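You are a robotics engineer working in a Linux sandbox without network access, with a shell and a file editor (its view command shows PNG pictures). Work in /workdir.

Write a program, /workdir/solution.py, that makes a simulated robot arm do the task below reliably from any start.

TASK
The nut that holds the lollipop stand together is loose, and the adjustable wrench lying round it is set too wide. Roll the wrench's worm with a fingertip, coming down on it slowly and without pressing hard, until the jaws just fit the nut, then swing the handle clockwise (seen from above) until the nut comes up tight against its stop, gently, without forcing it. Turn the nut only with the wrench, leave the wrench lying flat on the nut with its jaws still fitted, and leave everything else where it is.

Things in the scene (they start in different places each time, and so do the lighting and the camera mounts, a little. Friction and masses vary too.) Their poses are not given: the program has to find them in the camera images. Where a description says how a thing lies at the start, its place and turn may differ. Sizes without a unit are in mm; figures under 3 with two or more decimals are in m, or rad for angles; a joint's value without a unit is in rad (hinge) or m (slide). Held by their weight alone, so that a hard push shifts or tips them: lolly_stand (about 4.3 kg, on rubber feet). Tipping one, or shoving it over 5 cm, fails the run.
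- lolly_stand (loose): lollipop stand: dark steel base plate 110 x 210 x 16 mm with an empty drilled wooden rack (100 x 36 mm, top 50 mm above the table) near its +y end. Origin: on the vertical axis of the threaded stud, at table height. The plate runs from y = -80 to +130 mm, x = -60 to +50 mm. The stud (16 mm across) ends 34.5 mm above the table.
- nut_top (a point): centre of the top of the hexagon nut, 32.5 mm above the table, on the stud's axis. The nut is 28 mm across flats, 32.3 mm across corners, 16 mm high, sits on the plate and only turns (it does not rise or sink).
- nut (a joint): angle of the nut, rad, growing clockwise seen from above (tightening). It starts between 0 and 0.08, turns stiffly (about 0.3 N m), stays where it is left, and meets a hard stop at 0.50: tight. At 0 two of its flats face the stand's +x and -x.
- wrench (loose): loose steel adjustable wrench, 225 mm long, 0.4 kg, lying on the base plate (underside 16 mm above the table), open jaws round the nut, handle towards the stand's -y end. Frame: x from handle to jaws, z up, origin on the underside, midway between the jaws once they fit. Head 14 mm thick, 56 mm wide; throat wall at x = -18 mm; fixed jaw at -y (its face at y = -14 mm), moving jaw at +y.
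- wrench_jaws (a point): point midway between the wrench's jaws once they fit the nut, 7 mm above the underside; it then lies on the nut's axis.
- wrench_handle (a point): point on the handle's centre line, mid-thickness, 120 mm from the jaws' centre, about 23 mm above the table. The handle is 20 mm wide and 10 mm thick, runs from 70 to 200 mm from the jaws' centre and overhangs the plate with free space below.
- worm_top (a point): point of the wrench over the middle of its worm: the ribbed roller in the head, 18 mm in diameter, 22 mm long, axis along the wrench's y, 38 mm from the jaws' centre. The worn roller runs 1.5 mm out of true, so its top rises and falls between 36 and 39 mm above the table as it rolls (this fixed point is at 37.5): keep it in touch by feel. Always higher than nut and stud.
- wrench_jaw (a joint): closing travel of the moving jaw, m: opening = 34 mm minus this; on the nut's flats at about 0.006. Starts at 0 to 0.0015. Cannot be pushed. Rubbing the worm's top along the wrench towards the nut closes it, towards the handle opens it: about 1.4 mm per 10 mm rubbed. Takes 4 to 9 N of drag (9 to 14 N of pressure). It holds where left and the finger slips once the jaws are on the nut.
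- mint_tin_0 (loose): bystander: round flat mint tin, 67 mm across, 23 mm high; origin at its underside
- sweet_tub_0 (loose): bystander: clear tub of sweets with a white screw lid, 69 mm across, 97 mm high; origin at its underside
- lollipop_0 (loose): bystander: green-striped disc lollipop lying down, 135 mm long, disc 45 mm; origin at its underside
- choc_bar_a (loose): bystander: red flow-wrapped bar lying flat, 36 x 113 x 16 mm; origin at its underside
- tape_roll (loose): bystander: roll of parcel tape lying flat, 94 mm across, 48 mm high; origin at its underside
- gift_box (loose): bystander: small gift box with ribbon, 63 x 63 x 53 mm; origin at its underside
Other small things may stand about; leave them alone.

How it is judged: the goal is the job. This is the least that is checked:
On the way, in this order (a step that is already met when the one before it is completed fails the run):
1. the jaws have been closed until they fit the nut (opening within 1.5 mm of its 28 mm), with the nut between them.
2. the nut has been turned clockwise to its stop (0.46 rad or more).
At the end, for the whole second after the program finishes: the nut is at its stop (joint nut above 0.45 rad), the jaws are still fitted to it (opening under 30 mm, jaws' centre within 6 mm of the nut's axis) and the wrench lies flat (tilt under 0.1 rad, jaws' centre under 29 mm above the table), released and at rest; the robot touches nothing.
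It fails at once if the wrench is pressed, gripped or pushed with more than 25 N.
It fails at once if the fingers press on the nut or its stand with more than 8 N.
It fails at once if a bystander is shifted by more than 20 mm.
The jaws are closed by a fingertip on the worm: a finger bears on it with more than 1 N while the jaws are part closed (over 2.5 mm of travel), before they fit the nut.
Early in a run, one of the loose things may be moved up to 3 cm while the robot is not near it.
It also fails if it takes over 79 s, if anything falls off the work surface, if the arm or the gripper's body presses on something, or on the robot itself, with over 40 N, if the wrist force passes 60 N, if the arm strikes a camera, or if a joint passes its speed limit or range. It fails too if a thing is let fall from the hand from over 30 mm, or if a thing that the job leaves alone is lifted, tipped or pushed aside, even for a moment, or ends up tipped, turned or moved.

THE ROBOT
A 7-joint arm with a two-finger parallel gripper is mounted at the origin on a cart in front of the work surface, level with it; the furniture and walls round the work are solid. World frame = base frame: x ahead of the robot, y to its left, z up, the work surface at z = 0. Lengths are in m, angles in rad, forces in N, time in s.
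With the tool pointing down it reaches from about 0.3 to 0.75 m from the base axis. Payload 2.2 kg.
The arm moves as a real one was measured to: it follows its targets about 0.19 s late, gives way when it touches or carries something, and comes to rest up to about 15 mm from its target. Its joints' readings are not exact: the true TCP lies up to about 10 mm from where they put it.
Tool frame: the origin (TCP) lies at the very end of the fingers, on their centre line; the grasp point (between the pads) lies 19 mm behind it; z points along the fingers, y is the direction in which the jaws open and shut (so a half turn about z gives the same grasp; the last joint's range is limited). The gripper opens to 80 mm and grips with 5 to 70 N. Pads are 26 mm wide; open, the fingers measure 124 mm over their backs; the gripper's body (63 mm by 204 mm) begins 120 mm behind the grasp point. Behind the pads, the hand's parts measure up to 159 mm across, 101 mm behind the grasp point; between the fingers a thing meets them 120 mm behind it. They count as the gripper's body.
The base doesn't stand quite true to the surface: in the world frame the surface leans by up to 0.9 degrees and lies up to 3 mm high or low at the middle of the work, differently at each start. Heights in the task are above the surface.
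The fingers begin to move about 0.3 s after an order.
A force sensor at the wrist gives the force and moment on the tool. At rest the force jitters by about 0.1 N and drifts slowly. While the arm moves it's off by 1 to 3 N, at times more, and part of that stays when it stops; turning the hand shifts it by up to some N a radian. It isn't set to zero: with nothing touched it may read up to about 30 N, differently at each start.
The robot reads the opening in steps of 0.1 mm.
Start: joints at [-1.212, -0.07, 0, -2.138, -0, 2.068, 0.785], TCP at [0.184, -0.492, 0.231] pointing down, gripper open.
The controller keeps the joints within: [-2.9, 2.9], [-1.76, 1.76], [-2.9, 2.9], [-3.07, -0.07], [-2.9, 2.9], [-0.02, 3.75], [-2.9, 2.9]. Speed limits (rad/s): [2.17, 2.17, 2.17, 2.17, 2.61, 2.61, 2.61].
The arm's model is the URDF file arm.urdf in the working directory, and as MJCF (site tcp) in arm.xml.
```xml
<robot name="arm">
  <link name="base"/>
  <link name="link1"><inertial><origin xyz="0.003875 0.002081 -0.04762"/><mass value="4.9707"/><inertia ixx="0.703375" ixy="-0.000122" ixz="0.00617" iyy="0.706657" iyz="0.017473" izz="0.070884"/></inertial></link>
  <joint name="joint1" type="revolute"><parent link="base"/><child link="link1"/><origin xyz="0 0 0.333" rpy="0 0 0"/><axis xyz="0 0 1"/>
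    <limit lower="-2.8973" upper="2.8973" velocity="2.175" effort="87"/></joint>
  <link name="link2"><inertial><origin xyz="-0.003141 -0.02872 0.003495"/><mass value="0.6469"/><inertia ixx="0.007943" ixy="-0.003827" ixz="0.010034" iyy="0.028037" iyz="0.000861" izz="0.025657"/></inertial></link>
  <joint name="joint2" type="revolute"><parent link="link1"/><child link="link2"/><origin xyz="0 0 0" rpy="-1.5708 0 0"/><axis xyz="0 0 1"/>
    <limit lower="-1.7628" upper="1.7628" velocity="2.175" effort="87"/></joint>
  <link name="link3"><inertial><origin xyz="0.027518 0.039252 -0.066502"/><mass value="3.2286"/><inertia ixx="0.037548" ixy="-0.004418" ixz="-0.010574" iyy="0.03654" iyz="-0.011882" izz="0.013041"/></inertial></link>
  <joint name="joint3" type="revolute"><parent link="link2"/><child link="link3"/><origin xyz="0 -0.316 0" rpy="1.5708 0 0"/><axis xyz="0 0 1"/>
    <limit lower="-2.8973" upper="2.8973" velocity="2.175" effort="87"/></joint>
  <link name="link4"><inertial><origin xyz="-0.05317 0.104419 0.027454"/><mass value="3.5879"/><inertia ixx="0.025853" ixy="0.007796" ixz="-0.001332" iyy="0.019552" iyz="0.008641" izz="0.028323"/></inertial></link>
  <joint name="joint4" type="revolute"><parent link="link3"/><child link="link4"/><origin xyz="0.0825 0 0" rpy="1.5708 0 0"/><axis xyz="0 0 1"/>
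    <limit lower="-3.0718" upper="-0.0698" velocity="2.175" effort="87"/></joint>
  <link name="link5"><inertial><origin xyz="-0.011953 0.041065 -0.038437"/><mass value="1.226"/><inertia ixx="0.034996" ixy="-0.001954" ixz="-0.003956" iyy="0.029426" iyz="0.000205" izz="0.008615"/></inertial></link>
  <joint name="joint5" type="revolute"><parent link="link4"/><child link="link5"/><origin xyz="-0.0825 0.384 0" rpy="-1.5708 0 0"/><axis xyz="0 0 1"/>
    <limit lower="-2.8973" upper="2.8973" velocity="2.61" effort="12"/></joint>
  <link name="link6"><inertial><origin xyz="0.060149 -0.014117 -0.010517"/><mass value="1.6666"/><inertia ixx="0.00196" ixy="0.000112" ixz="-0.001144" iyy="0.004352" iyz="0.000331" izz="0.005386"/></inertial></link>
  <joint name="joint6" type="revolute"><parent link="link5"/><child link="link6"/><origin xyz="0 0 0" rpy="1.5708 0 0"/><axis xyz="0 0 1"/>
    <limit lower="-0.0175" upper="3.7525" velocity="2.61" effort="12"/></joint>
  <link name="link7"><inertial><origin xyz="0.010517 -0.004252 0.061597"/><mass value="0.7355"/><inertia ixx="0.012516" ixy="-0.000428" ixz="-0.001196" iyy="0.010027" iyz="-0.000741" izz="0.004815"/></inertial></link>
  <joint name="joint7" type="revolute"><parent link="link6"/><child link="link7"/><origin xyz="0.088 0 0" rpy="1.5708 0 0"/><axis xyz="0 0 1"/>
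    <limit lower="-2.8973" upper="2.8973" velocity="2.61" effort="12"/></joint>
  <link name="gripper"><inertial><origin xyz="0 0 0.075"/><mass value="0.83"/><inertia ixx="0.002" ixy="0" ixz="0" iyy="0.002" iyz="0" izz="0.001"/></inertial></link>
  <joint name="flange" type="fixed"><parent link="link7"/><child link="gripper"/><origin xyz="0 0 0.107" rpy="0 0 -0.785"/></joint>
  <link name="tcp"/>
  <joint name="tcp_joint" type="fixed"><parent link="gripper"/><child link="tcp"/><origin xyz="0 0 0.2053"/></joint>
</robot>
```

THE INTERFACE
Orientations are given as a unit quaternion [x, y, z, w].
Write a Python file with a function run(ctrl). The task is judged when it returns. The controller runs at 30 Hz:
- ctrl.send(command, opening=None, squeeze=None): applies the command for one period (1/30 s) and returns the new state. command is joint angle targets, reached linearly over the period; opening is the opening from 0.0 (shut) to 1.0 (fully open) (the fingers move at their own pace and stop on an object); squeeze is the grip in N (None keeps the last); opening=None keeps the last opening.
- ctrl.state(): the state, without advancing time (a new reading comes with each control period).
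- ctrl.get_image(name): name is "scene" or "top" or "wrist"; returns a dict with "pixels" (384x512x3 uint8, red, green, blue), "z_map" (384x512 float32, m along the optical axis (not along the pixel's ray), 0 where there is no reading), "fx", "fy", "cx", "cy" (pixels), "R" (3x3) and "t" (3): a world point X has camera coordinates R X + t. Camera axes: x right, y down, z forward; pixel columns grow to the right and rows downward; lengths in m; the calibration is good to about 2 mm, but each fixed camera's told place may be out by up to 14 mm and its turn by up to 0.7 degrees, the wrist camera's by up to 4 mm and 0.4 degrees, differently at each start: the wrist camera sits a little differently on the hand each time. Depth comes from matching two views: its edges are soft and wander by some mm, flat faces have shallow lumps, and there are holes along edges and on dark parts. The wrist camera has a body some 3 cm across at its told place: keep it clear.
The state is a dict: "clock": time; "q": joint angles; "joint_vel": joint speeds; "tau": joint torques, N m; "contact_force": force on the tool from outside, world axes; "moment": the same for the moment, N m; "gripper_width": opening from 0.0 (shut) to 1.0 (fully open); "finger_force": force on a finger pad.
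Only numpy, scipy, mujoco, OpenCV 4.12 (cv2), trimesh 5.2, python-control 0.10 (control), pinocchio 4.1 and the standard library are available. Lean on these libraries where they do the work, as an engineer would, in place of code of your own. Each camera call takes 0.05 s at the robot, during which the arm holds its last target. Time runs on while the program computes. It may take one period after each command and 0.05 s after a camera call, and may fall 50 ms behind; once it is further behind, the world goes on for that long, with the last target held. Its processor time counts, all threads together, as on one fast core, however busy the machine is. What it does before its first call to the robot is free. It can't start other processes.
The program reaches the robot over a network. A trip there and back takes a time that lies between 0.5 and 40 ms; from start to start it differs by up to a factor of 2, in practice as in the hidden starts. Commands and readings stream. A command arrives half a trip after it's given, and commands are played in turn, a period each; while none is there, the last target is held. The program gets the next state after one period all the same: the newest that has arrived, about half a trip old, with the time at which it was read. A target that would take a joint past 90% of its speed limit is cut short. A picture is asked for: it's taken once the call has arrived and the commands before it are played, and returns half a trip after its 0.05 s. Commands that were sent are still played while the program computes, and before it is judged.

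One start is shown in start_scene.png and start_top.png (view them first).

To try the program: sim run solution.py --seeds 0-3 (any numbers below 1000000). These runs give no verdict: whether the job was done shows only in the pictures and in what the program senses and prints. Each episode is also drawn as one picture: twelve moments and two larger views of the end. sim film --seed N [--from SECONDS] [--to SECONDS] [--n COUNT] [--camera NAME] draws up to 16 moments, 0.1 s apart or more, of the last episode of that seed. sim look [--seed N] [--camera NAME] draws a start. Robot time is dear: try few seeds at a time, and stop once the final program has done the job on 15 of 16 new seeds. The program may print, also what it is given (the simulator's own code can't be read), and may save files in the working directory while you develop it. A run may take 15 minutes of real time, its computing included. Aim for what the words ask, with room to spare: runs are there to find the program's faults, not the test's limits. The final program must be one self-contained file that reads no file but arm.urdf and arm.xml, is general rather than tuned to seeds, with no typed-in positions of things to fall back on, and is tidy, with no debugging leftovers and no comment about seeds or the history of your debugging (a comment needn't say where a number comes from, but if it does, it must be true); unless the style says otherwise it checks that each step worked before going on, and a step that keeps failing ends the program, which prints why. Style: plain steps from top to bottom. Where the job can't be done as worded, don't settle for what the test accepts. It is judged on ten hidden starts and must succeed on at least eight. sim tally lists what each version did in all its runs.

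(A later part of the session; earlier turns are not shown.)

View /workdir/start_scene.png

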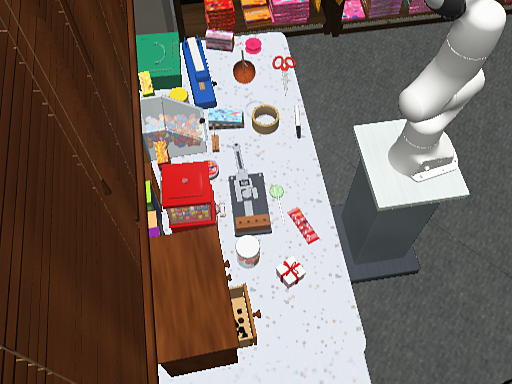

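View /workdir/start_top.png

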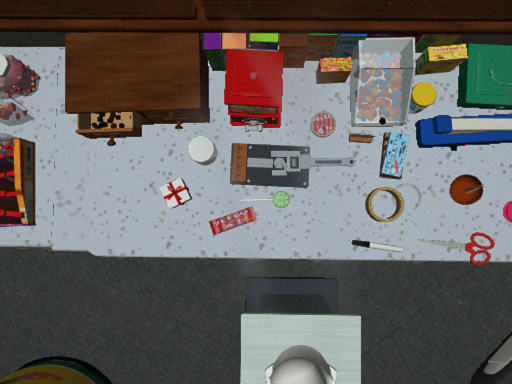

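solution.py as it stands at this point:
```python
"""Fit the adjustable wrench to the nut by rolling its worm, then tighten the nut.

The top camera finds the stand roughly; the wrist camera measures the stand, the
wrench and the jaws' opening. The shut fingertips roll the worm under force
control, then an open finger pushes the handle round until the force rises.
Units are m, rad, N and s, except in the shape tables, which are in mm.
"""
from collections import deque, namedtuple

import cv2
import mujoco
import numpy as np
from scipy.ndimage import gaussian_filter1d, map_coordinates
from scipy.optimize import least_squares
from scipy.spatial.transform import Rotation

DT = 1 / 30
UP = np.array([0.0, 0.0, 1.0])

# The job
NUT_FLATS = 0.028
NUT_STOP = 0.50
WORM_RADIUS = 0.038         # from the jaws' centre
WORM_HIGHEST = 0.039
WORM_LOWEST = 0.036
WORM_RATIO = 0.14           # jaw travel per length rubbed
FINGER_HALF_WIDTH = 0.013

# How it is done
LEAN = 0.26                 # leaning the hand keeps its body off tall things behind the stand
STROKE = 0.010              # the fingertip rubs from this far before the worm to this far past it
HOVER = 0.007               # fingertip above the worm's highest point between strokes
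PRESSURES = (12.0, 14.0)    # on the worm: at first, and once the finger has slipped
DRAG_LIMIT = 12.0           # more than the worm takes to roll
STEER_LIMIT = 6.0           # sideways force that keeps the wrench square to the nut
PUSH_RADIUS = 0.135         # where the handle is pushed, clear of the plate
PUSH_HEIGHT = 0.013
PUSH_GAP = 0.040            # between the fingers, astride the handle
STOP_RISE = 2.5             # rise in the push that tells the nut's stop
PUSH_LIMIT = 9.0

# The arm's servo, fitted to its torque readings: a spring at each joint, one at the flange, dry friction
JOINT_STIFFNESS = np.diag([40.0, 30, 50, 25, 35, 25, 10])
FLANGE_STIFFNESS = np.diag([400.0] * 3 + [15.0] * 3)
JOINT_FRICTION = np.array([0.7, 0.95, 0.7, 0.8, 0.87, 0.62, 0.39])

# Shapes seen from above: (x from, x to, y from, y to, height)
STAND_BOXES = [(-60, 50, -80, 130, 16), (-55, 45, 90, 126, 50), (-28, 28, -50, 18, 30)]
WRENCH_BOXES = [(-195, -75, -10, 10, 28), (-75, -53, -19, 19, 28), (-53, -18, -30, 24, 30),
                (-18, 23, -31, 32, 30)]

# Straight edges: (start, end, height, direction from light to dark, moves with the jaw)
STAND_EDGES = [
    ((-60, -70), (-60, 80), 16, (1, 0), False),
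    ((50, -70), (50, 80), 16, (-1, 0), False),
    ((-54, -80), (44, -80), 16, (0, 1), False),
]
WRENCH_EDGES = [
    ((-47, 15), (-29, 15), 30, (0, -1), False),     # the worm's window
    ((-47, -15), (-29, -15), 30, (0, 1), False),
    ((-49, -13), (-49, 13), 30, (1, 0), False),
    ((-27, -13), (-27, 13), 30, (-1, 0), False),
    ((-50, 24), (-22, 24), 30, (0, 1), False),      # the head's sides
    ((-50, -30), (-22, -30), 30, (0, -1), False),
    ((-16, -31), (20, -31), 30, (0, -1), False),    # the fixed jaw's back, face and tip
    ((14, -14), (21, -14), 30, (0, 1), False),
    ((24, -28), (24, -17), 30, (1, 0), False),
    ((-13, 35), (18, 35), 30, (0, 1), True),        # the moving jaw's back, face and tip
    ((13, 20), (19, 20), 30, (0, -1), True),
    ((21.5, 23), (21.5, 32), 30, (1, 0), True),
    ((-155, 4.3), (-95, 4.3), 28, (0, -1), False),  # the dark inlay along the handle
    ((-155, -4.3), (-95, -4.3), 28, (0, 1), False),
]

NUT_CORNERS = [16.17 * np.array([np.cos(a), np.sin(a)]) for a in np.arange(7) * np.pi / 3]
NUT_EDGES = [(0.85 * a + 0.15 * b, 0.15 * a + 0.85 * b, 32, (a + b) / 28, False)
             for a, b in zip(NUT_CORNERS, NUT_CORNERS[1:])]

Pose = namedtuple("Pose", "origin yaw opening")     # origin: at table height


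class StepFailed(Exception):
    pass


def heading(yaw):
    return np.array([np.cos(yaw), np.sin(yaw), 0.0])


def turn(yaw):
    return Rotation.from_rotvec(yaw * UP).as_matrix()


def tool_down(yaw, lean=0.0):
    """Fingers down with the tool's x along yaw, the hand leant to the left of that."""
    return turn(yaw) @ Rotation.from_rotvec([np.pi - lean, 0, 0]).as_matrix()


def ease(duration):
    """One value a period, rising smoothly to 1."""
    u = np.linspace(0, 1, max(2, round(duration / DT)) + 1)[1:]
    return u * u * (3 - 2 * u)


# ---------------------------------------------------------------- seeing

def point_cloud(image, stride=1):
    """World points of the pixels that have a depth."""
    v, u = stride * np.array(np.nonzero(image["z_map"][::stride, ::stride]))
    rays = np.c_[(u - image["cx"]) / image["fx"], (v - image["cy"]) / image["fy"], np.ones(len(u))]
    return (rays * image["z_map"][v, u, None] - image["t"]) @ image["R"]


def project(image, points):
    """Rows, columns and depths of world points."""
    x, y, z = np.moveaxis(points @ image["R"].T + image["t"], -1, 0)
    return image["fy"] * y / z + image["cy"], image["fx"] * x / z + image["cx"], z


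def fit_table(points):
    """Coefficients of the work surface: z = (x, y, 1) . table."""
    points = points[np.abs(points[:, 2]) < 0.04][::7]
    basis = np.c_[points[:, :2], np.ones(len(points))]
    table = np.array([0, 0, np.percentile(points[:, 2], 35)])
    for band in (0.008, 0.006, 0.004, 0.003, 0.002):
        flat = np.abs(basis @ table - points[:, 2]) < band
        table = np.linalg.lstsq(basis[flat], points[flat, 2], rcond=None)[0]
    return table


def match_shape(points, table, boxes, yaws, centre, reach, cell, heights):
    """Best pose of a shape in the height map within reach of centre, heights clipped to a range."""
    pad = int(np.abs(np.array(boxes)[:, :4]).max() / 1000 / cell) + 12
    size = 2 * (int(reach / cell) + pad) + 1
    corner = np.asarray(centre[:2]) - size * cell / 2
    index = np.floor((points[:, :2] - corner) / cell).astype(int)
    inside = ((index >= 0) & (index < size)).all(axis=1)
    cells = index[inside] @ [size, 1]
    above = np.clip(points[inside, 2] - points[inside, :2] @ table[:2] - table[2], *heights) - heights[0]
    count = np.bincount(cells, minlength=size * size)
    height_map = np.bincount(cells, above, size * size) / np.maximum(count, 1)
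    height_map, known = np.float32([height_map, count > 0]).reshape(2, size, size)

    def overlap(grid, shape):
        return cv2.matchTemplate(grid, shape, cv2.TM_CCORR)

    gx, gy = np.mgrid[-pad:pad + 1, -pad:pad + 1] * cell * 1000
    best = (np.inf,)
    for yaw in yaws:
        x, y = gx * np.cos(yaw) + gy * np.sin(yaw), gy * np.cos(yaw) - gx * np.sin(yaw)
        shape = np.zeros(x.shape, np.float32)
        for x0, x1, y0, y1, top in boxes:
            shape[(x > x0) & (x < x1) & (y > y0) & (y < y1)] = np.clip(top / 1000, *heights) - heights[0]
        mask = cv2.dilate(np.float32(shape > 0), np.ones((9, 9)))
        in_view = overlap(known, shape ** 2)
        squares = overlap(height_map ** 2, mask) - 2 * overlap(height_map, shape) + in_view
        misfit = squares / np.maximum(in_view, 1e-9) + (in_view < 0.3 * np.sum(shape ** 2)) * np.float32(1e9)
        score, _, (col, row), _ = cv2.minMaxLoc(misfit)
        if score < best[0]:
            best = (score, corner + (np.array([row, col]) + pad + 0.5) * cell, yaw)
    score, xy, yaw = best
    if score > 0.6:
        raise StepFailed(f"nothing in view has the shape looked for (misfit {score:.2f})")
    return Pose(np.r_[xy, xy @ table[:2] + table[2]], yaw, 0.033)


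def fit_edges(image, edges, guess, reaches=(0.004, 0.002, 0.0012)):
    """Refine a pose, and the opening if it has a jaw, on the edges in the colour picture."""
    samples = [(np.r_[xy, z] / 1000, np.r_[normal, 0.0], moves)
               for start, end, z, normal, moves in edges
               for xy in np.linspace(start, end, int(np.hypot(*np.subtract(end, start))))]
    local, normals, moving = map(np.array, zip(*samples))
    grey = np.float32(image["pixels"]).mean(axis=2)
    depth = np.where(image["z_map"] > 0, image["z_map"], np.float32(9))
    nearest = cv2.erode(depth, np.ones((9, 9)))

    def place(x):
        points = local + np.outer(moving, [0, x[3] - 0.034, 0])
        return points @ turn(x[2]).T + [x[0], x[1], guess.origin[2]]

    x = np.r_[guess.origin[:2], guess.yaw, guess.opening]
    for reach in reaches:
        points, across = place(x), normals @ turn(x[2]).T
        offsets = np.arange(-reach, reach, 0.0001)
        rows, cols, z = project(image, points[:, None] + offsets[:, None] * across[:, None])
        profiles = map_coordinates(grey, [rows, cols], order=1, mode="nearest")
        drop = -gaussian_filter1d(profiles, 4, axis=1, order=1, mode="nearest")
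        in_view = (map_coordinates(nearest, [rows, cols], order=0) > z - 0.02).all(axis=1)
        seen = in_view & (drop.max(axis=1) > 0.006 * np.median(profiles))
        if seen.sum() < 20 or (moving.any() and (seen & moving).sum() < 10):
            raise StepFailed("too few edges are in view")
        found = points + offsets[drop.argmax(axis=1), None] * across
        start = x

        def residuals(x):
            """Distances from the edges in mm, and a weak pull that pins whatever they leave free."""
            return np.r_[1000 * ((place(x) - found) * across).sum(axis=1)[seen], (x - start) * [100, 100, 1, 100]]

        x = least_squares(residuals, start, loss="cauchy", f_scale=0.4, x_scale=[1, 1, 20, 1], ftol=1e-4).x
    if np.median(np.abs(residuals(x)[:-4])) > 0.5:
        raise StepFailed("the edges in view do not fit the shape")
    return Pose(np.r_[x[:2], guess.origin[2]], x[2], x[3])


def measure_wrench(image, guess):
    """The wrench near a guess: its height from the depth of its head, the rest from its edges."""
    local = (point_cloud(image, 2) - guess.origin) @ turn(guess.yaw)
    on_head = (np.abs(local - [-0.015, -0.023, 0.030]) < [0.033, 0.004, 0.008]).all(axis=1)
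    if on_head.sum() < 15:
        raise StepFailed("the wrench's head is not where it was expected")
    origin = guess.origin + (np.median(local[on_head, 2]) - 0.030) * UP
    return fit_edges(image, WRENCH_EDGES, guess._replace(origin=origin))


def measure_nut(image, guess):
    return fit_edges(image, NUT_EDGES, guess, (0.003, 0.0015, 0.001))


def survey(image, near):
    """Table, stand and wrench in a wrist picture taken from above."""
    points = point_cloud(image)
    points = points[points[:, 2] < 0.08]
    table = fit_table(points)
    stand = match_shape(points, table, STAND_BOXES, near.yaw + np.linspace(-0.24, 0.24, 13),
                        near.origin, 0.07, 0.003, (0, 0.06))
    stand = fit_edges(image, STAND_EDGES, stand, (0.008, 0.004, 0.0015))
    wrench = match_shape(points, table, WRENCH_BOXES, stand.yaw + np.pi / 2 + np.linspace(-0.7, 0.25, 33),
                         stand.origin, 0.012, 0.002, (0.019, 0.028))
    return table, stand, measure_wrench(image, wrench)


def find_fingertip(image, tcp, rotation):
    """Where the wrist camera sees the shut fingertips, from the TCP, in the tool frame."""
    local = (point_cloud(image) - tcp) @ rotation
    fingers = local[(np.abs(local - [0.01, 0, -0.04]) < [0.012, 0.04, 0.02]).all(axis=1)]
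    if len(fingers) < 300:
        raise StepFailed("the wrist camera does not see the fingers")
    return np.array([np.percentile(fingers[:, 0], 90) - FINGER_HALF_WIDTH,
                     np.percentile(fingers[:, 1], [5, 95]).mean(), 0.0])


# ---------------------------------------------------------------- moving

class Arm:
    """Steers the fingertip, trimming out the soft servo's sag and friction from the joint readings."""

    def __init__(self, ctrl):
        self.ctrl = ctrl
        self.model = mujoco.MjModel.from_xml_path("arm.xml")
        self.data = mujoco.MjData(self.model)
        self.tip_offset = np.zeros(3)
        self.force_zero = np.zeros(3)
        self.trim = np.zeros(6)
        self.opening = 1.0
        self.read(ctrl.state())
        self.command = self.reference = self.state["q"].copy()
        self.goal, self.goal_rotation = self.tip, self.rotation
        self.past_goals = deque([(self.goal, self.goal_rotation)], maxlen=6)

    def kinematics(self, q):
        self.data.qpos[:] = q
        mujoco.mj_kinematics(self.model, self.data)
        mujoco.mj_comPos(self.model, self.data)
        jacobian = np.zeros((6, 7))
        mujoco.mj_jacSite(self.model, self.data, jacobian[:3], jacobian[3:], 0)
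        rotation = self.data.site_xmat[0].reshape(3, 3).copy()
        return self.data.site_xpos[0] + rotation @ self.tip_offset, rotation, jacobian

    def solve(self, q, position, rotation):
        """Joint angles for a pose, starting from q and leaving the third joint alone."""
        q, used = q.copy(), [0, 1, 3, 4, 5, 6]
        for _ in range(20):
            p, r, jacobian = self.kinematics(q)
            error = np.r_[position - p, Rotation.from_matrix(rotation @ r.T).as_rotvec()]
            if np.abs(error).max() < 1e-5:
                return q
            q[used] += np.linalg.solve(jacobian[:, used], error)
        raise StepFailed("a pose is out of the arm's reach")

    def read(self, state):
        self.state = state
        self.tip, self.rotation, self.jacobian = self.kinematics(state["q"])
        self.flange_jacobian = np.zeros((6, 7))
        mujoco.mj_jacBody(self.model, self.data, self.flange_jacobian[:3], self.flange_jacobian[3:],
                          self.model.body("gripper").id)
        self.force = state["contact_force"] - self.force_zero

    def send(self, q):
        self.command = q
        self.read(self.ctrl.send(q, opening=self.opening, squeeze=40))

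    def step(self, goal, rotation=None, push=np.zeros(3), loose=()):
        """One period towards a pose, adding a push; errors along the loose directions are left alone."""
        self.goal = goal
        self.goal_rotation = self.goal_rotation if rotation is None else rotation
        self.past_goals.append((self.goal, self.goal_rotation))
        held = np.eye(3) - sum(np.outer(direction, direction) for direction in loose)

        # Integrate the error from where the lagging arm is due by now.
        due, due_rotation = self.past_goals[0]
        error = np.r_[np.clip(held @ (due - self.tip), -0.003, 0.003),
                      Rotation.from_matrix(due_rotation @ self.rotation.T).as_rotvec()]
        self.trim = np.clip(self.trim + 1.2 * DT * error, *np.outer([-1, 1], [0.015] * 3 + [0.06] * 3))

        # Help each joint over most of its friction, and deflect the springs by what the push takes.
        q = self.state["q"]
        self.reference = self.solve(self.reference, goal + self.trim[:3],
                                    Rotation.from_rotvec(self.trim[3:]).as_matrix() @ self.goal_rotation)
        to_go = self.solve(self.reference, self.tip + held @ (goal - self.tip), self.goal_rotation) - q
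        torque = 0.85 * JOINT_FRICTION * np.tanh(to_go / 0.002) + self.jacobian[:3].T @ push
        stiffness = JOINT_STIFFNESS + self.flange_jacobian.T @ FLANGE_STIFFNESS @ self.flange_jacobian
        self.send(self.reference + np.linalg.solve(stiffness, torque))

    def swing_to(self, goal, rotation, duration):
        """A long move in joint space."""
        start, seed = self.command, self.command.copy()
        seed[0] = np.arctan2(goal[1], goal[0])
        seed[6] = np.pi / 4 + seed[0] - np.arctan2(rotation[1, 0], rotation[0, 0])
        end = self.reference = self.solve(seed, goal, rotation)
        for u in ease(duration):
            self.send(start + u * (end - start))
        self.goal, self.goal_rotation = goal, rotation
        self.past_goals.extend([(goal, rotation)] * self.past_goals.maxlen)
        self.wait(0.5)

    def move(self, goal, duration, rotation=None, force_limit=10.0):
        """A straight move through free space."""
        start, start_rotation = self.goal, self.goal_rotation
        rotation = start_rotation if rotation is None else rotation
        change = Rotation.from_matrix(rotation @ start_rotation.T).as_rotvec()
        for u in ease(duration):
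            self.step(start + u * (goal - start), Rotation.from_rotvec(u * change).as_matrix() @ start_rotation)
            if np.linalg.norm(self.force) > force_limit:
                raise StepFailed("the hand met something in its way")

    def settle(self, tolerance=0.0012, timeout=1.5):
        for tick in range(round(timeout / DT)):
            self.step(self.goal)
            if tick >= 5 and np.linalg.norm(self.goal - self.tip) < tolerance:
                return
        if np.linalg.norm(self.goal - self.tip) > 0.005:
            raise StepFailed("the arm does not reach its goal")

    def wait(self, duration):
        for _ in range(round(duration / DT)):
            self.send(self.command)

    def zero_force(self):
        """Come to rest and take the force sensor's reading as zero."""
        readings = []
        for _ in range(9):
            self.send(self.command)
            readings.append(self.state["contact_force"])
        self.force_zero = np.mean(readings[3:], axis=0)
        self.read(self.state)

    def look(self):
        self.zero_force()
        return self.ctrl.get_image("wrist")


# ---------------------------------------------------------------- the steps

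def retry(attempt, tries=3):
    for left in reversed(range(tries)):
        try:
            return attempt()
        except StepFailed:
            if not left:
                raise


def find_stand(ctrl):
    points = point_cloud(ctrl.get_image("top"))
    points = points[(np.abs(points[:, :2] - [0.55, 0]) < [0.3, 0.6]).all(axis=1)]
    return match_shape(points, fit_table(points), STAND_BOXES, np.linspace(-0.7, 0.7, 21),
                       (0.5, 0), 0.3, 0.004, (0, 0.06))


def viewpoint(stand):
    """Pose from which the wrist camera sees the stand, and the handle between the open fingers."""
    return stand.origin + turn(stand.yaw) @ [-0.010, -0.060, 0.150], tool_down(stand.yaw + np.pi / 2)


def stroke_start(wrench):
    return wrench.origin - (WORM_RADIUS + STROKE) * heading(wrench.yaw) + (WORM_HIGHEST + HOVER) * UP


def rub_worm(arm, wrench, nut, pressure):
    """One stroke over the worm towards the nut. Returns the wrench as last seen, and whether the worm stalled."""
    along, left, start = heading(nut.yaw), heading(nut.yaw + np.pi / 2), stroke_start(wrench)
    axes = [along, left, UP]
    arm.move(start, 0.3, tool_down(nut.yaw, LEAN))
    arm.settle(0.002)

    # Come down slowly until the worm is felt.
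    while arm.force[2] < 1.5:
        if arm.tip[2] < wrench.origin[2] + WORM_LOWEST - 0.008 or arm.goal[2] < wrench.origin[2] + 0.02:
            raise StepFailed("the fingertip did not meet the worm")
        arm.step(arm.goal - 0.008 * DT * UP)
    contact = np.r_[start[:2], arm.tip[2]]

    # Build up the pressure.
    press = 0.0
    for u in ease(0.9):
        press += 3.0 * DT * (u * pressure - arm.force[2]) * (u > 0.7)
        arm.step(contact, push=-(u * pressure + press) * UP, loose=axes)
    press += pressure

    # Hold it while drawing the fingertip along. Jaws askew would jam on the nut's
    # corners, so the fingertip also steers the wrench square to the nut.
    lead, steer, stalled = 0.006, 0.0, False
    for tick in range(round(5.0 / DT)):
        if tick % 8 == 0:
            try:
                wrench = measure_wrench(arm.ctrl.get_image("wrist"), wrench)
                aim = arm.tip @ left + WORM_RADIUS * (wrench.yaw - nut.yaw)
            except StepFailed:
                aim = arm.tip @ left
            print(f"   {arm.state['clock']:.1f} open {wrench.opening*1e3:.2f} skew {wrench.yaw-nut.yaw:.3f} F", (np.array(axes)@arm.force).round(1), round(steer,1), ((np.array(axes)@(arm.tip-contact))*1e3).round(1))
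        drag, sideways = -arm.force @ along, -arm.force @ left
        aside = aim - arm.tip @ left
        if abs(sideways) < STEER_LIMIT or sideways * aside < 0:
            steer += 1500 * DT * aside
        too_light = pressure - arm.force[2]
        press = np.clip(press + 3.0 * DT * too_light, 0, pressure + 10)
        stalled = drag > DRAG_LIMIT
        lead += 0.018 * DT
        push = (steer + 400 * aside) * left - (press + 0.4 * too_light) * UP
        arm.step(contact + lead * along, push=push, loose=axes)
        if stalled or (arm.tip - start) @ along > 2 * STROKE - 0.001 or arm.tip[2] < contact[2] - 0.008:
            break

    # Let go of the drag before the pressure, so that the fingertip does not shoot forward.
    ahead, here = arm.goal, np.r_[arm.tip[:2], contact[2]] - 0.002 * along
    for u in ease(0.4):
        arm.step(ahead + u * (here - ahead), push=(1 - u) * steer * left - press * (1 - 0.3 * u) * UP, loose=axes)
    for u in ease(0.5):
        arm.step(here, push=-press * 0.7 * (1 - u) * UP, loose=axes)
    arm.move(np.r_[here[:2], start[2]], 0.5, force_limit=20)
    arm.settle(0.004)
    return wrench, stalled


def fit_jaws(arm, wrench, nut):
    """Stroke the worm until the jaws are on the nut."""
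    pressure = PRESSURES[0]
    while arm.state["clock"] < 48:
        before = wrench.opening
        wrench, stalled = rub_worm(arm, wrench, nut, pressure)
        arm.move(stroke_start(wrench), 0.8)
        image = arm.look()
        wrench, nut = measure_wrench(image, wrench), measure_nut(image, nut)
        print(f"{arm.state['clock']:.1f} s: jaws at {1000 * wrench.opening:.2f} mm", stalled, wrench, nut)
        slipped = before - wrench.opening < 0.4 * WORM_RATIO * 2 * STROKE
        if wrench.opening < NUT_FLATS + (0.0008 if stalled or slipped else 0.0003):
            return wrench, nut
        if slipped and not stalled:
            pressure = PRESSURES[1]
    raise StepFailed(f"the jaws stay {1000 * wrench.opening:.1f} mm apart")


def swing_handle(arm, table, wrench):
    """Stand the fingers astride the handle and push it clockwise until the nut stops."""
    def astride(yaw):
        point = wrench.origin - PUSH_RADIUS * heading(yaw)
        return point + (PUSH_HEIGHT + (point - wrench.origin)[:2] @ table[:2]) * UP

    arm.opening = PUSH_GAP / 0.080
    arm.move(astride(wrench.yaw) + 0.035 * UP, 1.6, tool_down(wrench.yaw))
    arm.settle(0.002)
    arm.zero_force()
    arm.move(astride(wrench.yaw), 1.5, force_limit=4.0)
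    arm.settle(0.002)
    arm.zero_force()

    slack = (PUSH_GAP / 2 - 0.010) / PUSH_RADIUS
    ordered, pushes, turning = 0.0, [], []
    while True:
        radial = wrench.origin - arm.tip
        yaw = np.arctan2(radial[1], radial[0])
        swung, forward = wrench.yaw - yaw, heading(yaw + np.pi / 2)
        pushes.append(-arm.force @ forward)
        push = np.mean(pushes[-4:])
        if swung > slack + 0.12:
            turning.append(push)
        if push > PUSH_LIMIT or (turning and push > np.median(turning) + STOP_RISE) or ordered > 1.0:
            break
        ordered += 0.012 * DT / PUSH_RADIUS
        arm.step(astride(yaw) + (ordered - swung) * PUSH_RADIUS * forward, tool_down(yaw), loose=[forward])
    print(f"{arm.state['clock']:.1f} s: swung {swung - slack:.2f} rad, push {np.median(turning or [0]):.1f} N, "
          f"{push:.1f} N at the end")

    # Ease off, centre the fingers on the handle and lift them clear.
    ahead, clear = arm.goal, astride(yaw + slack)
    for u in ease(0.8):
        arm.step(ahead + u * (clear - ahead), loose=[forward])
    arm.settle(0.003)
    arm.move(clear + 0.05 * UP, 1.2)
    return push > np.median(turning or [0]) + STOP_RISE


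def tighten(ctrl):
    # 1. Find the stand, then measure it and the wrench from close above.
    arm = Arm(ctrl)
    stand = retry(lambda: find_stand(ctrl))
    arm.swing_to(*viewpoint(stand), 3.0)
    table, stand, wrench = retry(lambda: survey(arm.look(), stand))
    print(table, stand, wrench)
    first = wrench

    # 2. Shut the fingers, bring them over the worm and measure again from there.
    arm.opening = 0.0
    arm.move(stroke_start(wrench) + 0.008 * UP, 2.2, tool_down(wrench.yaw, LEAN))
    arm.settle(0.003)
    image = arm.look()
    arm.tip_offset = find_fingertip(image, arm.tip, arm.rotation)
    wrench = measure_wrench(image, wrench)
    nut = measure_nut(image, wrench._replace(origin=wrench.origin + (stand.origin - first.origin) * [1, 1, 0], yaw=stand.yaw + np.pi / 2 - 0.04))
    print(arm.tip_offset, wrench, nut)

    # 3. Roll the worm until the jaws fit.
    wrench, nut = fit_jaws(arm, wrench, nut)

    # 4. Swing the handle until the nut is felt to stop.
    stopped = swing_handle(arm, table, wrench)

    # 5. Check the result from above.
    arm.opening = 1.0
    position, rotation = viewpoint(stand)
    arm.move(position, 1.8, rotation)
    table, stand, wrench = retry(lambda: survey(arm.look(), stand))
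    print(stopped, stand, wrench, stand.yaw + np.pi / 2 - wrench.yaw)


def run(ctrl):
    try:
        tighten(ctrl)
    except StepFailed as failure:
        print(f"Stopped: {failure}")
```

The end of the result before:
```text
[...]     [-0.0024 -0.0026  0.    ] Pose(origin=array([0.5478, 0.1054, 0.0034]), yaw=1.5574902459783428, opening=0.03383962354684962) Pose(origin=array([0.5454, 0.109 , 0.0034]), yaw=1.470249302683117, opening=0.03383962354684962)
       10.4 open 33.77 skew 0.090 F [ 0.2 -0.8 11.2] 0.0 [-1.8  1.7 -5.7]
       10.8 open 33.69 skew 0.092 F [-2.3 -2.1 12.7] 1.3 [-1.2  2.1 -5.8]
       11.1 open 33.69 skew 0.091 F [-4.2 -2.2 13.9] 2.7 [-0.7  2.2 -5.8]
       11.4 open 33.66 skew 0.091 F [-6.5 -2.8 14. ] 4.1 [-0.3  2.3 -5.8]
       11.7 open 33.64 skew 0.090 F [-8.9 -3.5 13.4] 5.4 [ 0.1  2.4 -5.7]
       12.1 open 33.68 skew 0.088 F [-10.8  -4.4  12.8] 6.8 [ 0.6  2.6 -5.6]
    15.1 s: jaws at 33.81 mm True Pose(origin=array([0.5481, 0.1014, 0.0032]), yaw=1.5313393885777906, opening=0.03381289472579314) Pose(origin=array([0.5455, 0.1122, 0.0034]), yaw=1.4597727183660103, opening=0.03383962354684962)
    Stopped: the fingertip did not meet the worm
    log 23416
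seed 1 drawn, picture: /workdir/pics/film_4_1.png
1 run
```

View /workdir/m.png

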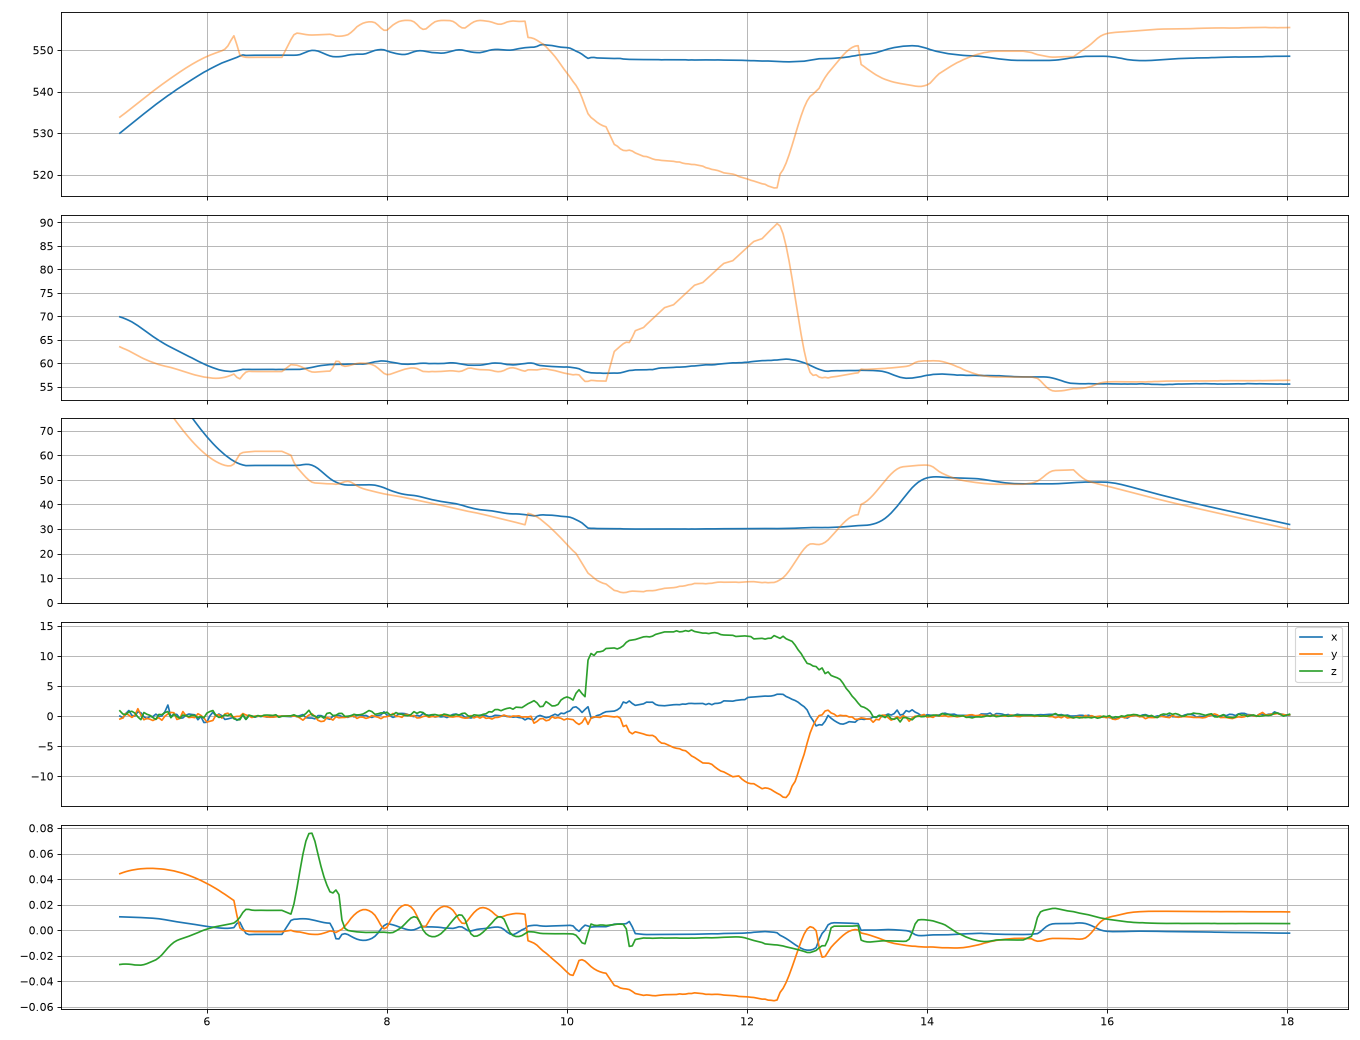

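```bash
cd /workdir; cat > ed.py <<'E'
s=open('solution.py').read()
def rep(a,b):
    global s
    assert a in s,a
    s=s.replace(a,b)
def between(a,b,new):
    global s
    i=s.index(a);j=s.index(b,i);s=s[:i]+new+s[j:]
def save():open('solution.py','w').write(s)
E
python3 - <<'E'
exec(open('ed.py').read())
between('def fit_edges','def measure_wrench','''def fit_edges(image, edges, guess, reach):
    """Pose (and opening, if it has a jaw) of a shape within reach of a guess, from the picture's edges."""
    samples = [(np.r_[xy, z] / 1000, np.r_[normal, 0.0], moves)
               for start, end, z, normal, moves in edges
               for xy in np.linspace(start, end, int(np.hypot(*np.subtract(end, start))))]
    local, normals, moving = map(np.array, zip(*samples))
    grey = np.float32(image["pixels"]).mean(axis=2)
    nearest = cv2.erode(np.where(image["z_map"] > 0, image["z_map"], np.float32(9)), np.ones((7, 7)))
    pitch = 0.0001

    def place(x):
        points = local + np.outer(moving, [0, x[3] - 0.034, 0])
        return points @ turn(x[2]).T + [x[0], x[1], guess.origin[2]]

    def scan(x, span):
        """How fast the brightness drops across each edge point, and 0 where a finger hides it."""
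        across, offsets = normals @ turn(x[2]).T, np.arange(-span, span + pitch, pitch)
        rows, cols, z = project(image, place(x)[:, None] + offsets[:, None] * across[:, None])
        profiles = map_coordinates(grey, [rows, cols], order=1, mode="nearest")
        drop = -gaussian_filter1d(profiles, 4, axis=1, order=1, mode="nearest") / np.median(profiles)
        return drop * (map_coordinates(nearest, [rows, cols], order=0) > z - 0.02), across, offsets

    # Try every shift and small turn, so that no edge is mistaken for its neighbour.
    x = np.r_[guess.origin[:2], guess.yaw, guess.opening]
    drop, across, offsets = scan(x, 1.5 * reach)
    strength = gaussian_filter1d(np.clip(drop, -0.03, 0.03), 4, axis=1)
    shifts = np.linspace(-reach, reach, 2 * round(reach / 0.0008) + 1)
    trials = np.array(list(product(shifts, shifts, np.linspace(-0.06, 0.06, 7))))
    moved = trials @ np.c_[across[:, :2], np.cross(local, normals)[:, 2]].T
    columns = np.clip(np.round((moved - offsets[0]) / pitch).astype(int), 0, len(offsets) - 1)
    x[:3] += trials[strength[np.arange(len(local)), columns].sum(axis=1).argmax()]

    for span in (0.0025, 0.0012):
        drop, across, offsets = scan(x, span)
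        seen = drop.max(axis=1) > 0.006
        if seen.sum() < 20 or (moving.any() and (seen & moving).sum() < 15):
            raise StepFailed("too few edges are in view")
        found = place(x) + offsets[drop.argmax(axis=1), None] * across
        start = x

        def residuals(x):
            """Distances from the edges in mm, and a weak pull that pins whatever they leave free."""
            return np.r_[1000 * ((place(x) - found) * across).sum(axis=1)[seen], (x - start) * [100, 100, 1, 100]]

        x = least_squares(residuals, start, loss="cauchy", f_scale=0.4, x_scale=[1, 1, 20, 1], ftol=1e-4).x
    if np.median(np.abs(residuals(x)[:-4])) > 0.45:
        raise StepFailed("the edges in view do not fit the shape")
    return Pose(np.r_[x[:2], guess.origin[2]], x[2], x[3])


''')
rep('from collections import deque, namedtuple\n','from collections import deque, namedtuple\nfrom itertools import product\n')
rep('def measure_wrench(image, guess):','def measure_wrench(image, guess, reach=0.004):')
rep('guess._replace(origin=origin))','guess._replace(origin=origin), reach)')
rep('(0.003, 0.0015, 0.001))','0.004)');rep('(0.008, 0.004, 0.0015))','0.008)')
rep('    wrench = measure_wrench(image, wrench)\n    nut','    wrench = measure_wrench(image, wrench, 0.009)\n    nut')
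rep('to_go / 0.002','to_go / 0.003')
save()
E
cat > t4.py <<'E'
from solution import *
import pickle,time,sys
np.set_printoptions(precision=3,suppress=True,linewidth=200)
rng=np.random.default_rng(0)
for f,P in(('23295',[(.549,.1062,1.5625,.034),(.5478,.1109,1.557,.034),(.5472,.1137,1.663,.0314)]+[(.547,.1138,1.75,.031)]*3),('23416',[(.549,.1062,1.5625,.034)]+[(.5478,.111,1.55,.034)]*8)):
  log,ims=pickle.load(open(f'd/r{f}.pkl','rb'));w=[i[1] for i in ims if i[0]=='wrist']
  for im,p in zip(w,P):
    R=[];N=[];t=time.time()
    for k in range(12):
        try:
            r=measure_wrench(im,Pose(np.r_[p[:2],.003]+rng.uniform(-1,1,3)*[.003,.007,.002],p[2]+rng.uniform(-.05,.05),p[3]+rng.uniform(-.0015,.0015)),.009);R.append(np.r_[r.origin*1e3,r.yaw,r.opening*1e3])
            r=measure_nut(im,Pose(np.r_[.546,p[1] if im is w[0] else .111,.003]+rng.uniform(-1,1,3)*[.003,.003,.001],1.46+rng.uniform(-.06,.06),0));N.append(np.r_[r.origin[:2]*1e3,r.yaw])
        except StepFailed as e:print(e)
    print(np.median(R,0),np.ptp(R,axis=0),np.median(N,0),np.ptp(N,axis=0),round((time.time()-t)/12,2))
E
OMP_NUM_THREADS=1 python3 t4.py
```

```text
[548.993 106.134   4.269   1.563  33.704] [0.009 0.029 0.128 0.    0.019] [547.081 107.066   1.458] [0.094 0.132 0.004] 0.18
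[547.683 110.913   3.497   1.559  33.746] [0.077 0.078 0.256 0.001 0.082] [545.76  111.784   1.464] [0.344 0.168 0.003] 0.14
[547.178 113.744   3.49    1.664  31.279] [0.121 0.115 0.405 0.001 0.114] [545.796 111.882   1.465] [0.344 0.185 0.005] 0.15
[547.036 113.708   2.027   1.743  31.034] [0.082 0.041 0.245 0.001 0.075] [546.159 111.565   1.46 ] [0.42  0.203 0.009] 0.17
[547.096 113.896   2.014   1.761  30.871] [0.055 0.036 0.156 0.001 0.046] [546.403 111.324   1.455] [0.323 0.165 0.005] 0.16
[547.22  113.924   2.095   1.756  30.938] [0.033 0.02  0.082 0.001 0.031] [546.359 111.311   1.463] [0.382 0.165 0.004] 0.15
[549.377 106.264   4.508   1.563  33.767] [0.025 0.055 0.196 0.    0.053] [547.408 107.117   1.458] [0.083 0.218 0.004] 0.18
[547.827 110.933   3.435   1.557  33.847] [0.108 0.111 0.34  0.001 0.106] [545.794 111.786   1.466] [0.372 0.181 0.005] 0.13
[546.434 113.675   2.233   1.561  33.736] [0.034 0.037 0.109 0.    0.038] [544.828 112.465   1.456] [0.235 0.152 0.004] 0.16
[546.207 114.108   1.494   1.563  33.649] [0.053 0.053 0.19  0.001 0.058] [544.714 112.512   1.462] [0.309 0.193 0.004] 0.12
[546.186 114.43    1.414   1.562  33.632] [ 0.144 15.405  0.145  0.001  0.081] [544.761 112.608   1.459] [0.321 0.191 0.003] 0.12
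[546.191 114.633   1.372   1.562  33.626] [0.044 0.058 0.181 0.    0.046] [544.711 112.785   1.462] [0.287 0.188 0.005] 0.13
[546.196 114.86    1.477   1.561  33.585] [0.091 9.111 0.169 0.001 0.083] [544.721 112.879   1.465] [0.226 0.164 0.008] 0.16
[546.229 115.054   1.385   1.56   33.638] [ 0.169 15.485  0.199  0.002  0.124] [544.698 113.014   1.464] [0.31  0.222 0.003] 0.12
[548.485 113.611   3.313   1.532  33.789] [0.082 0.115 0.32  0.001 0.096] [545.493 112.229   1.461] [0.331 0.181 0.004] 0.12
```

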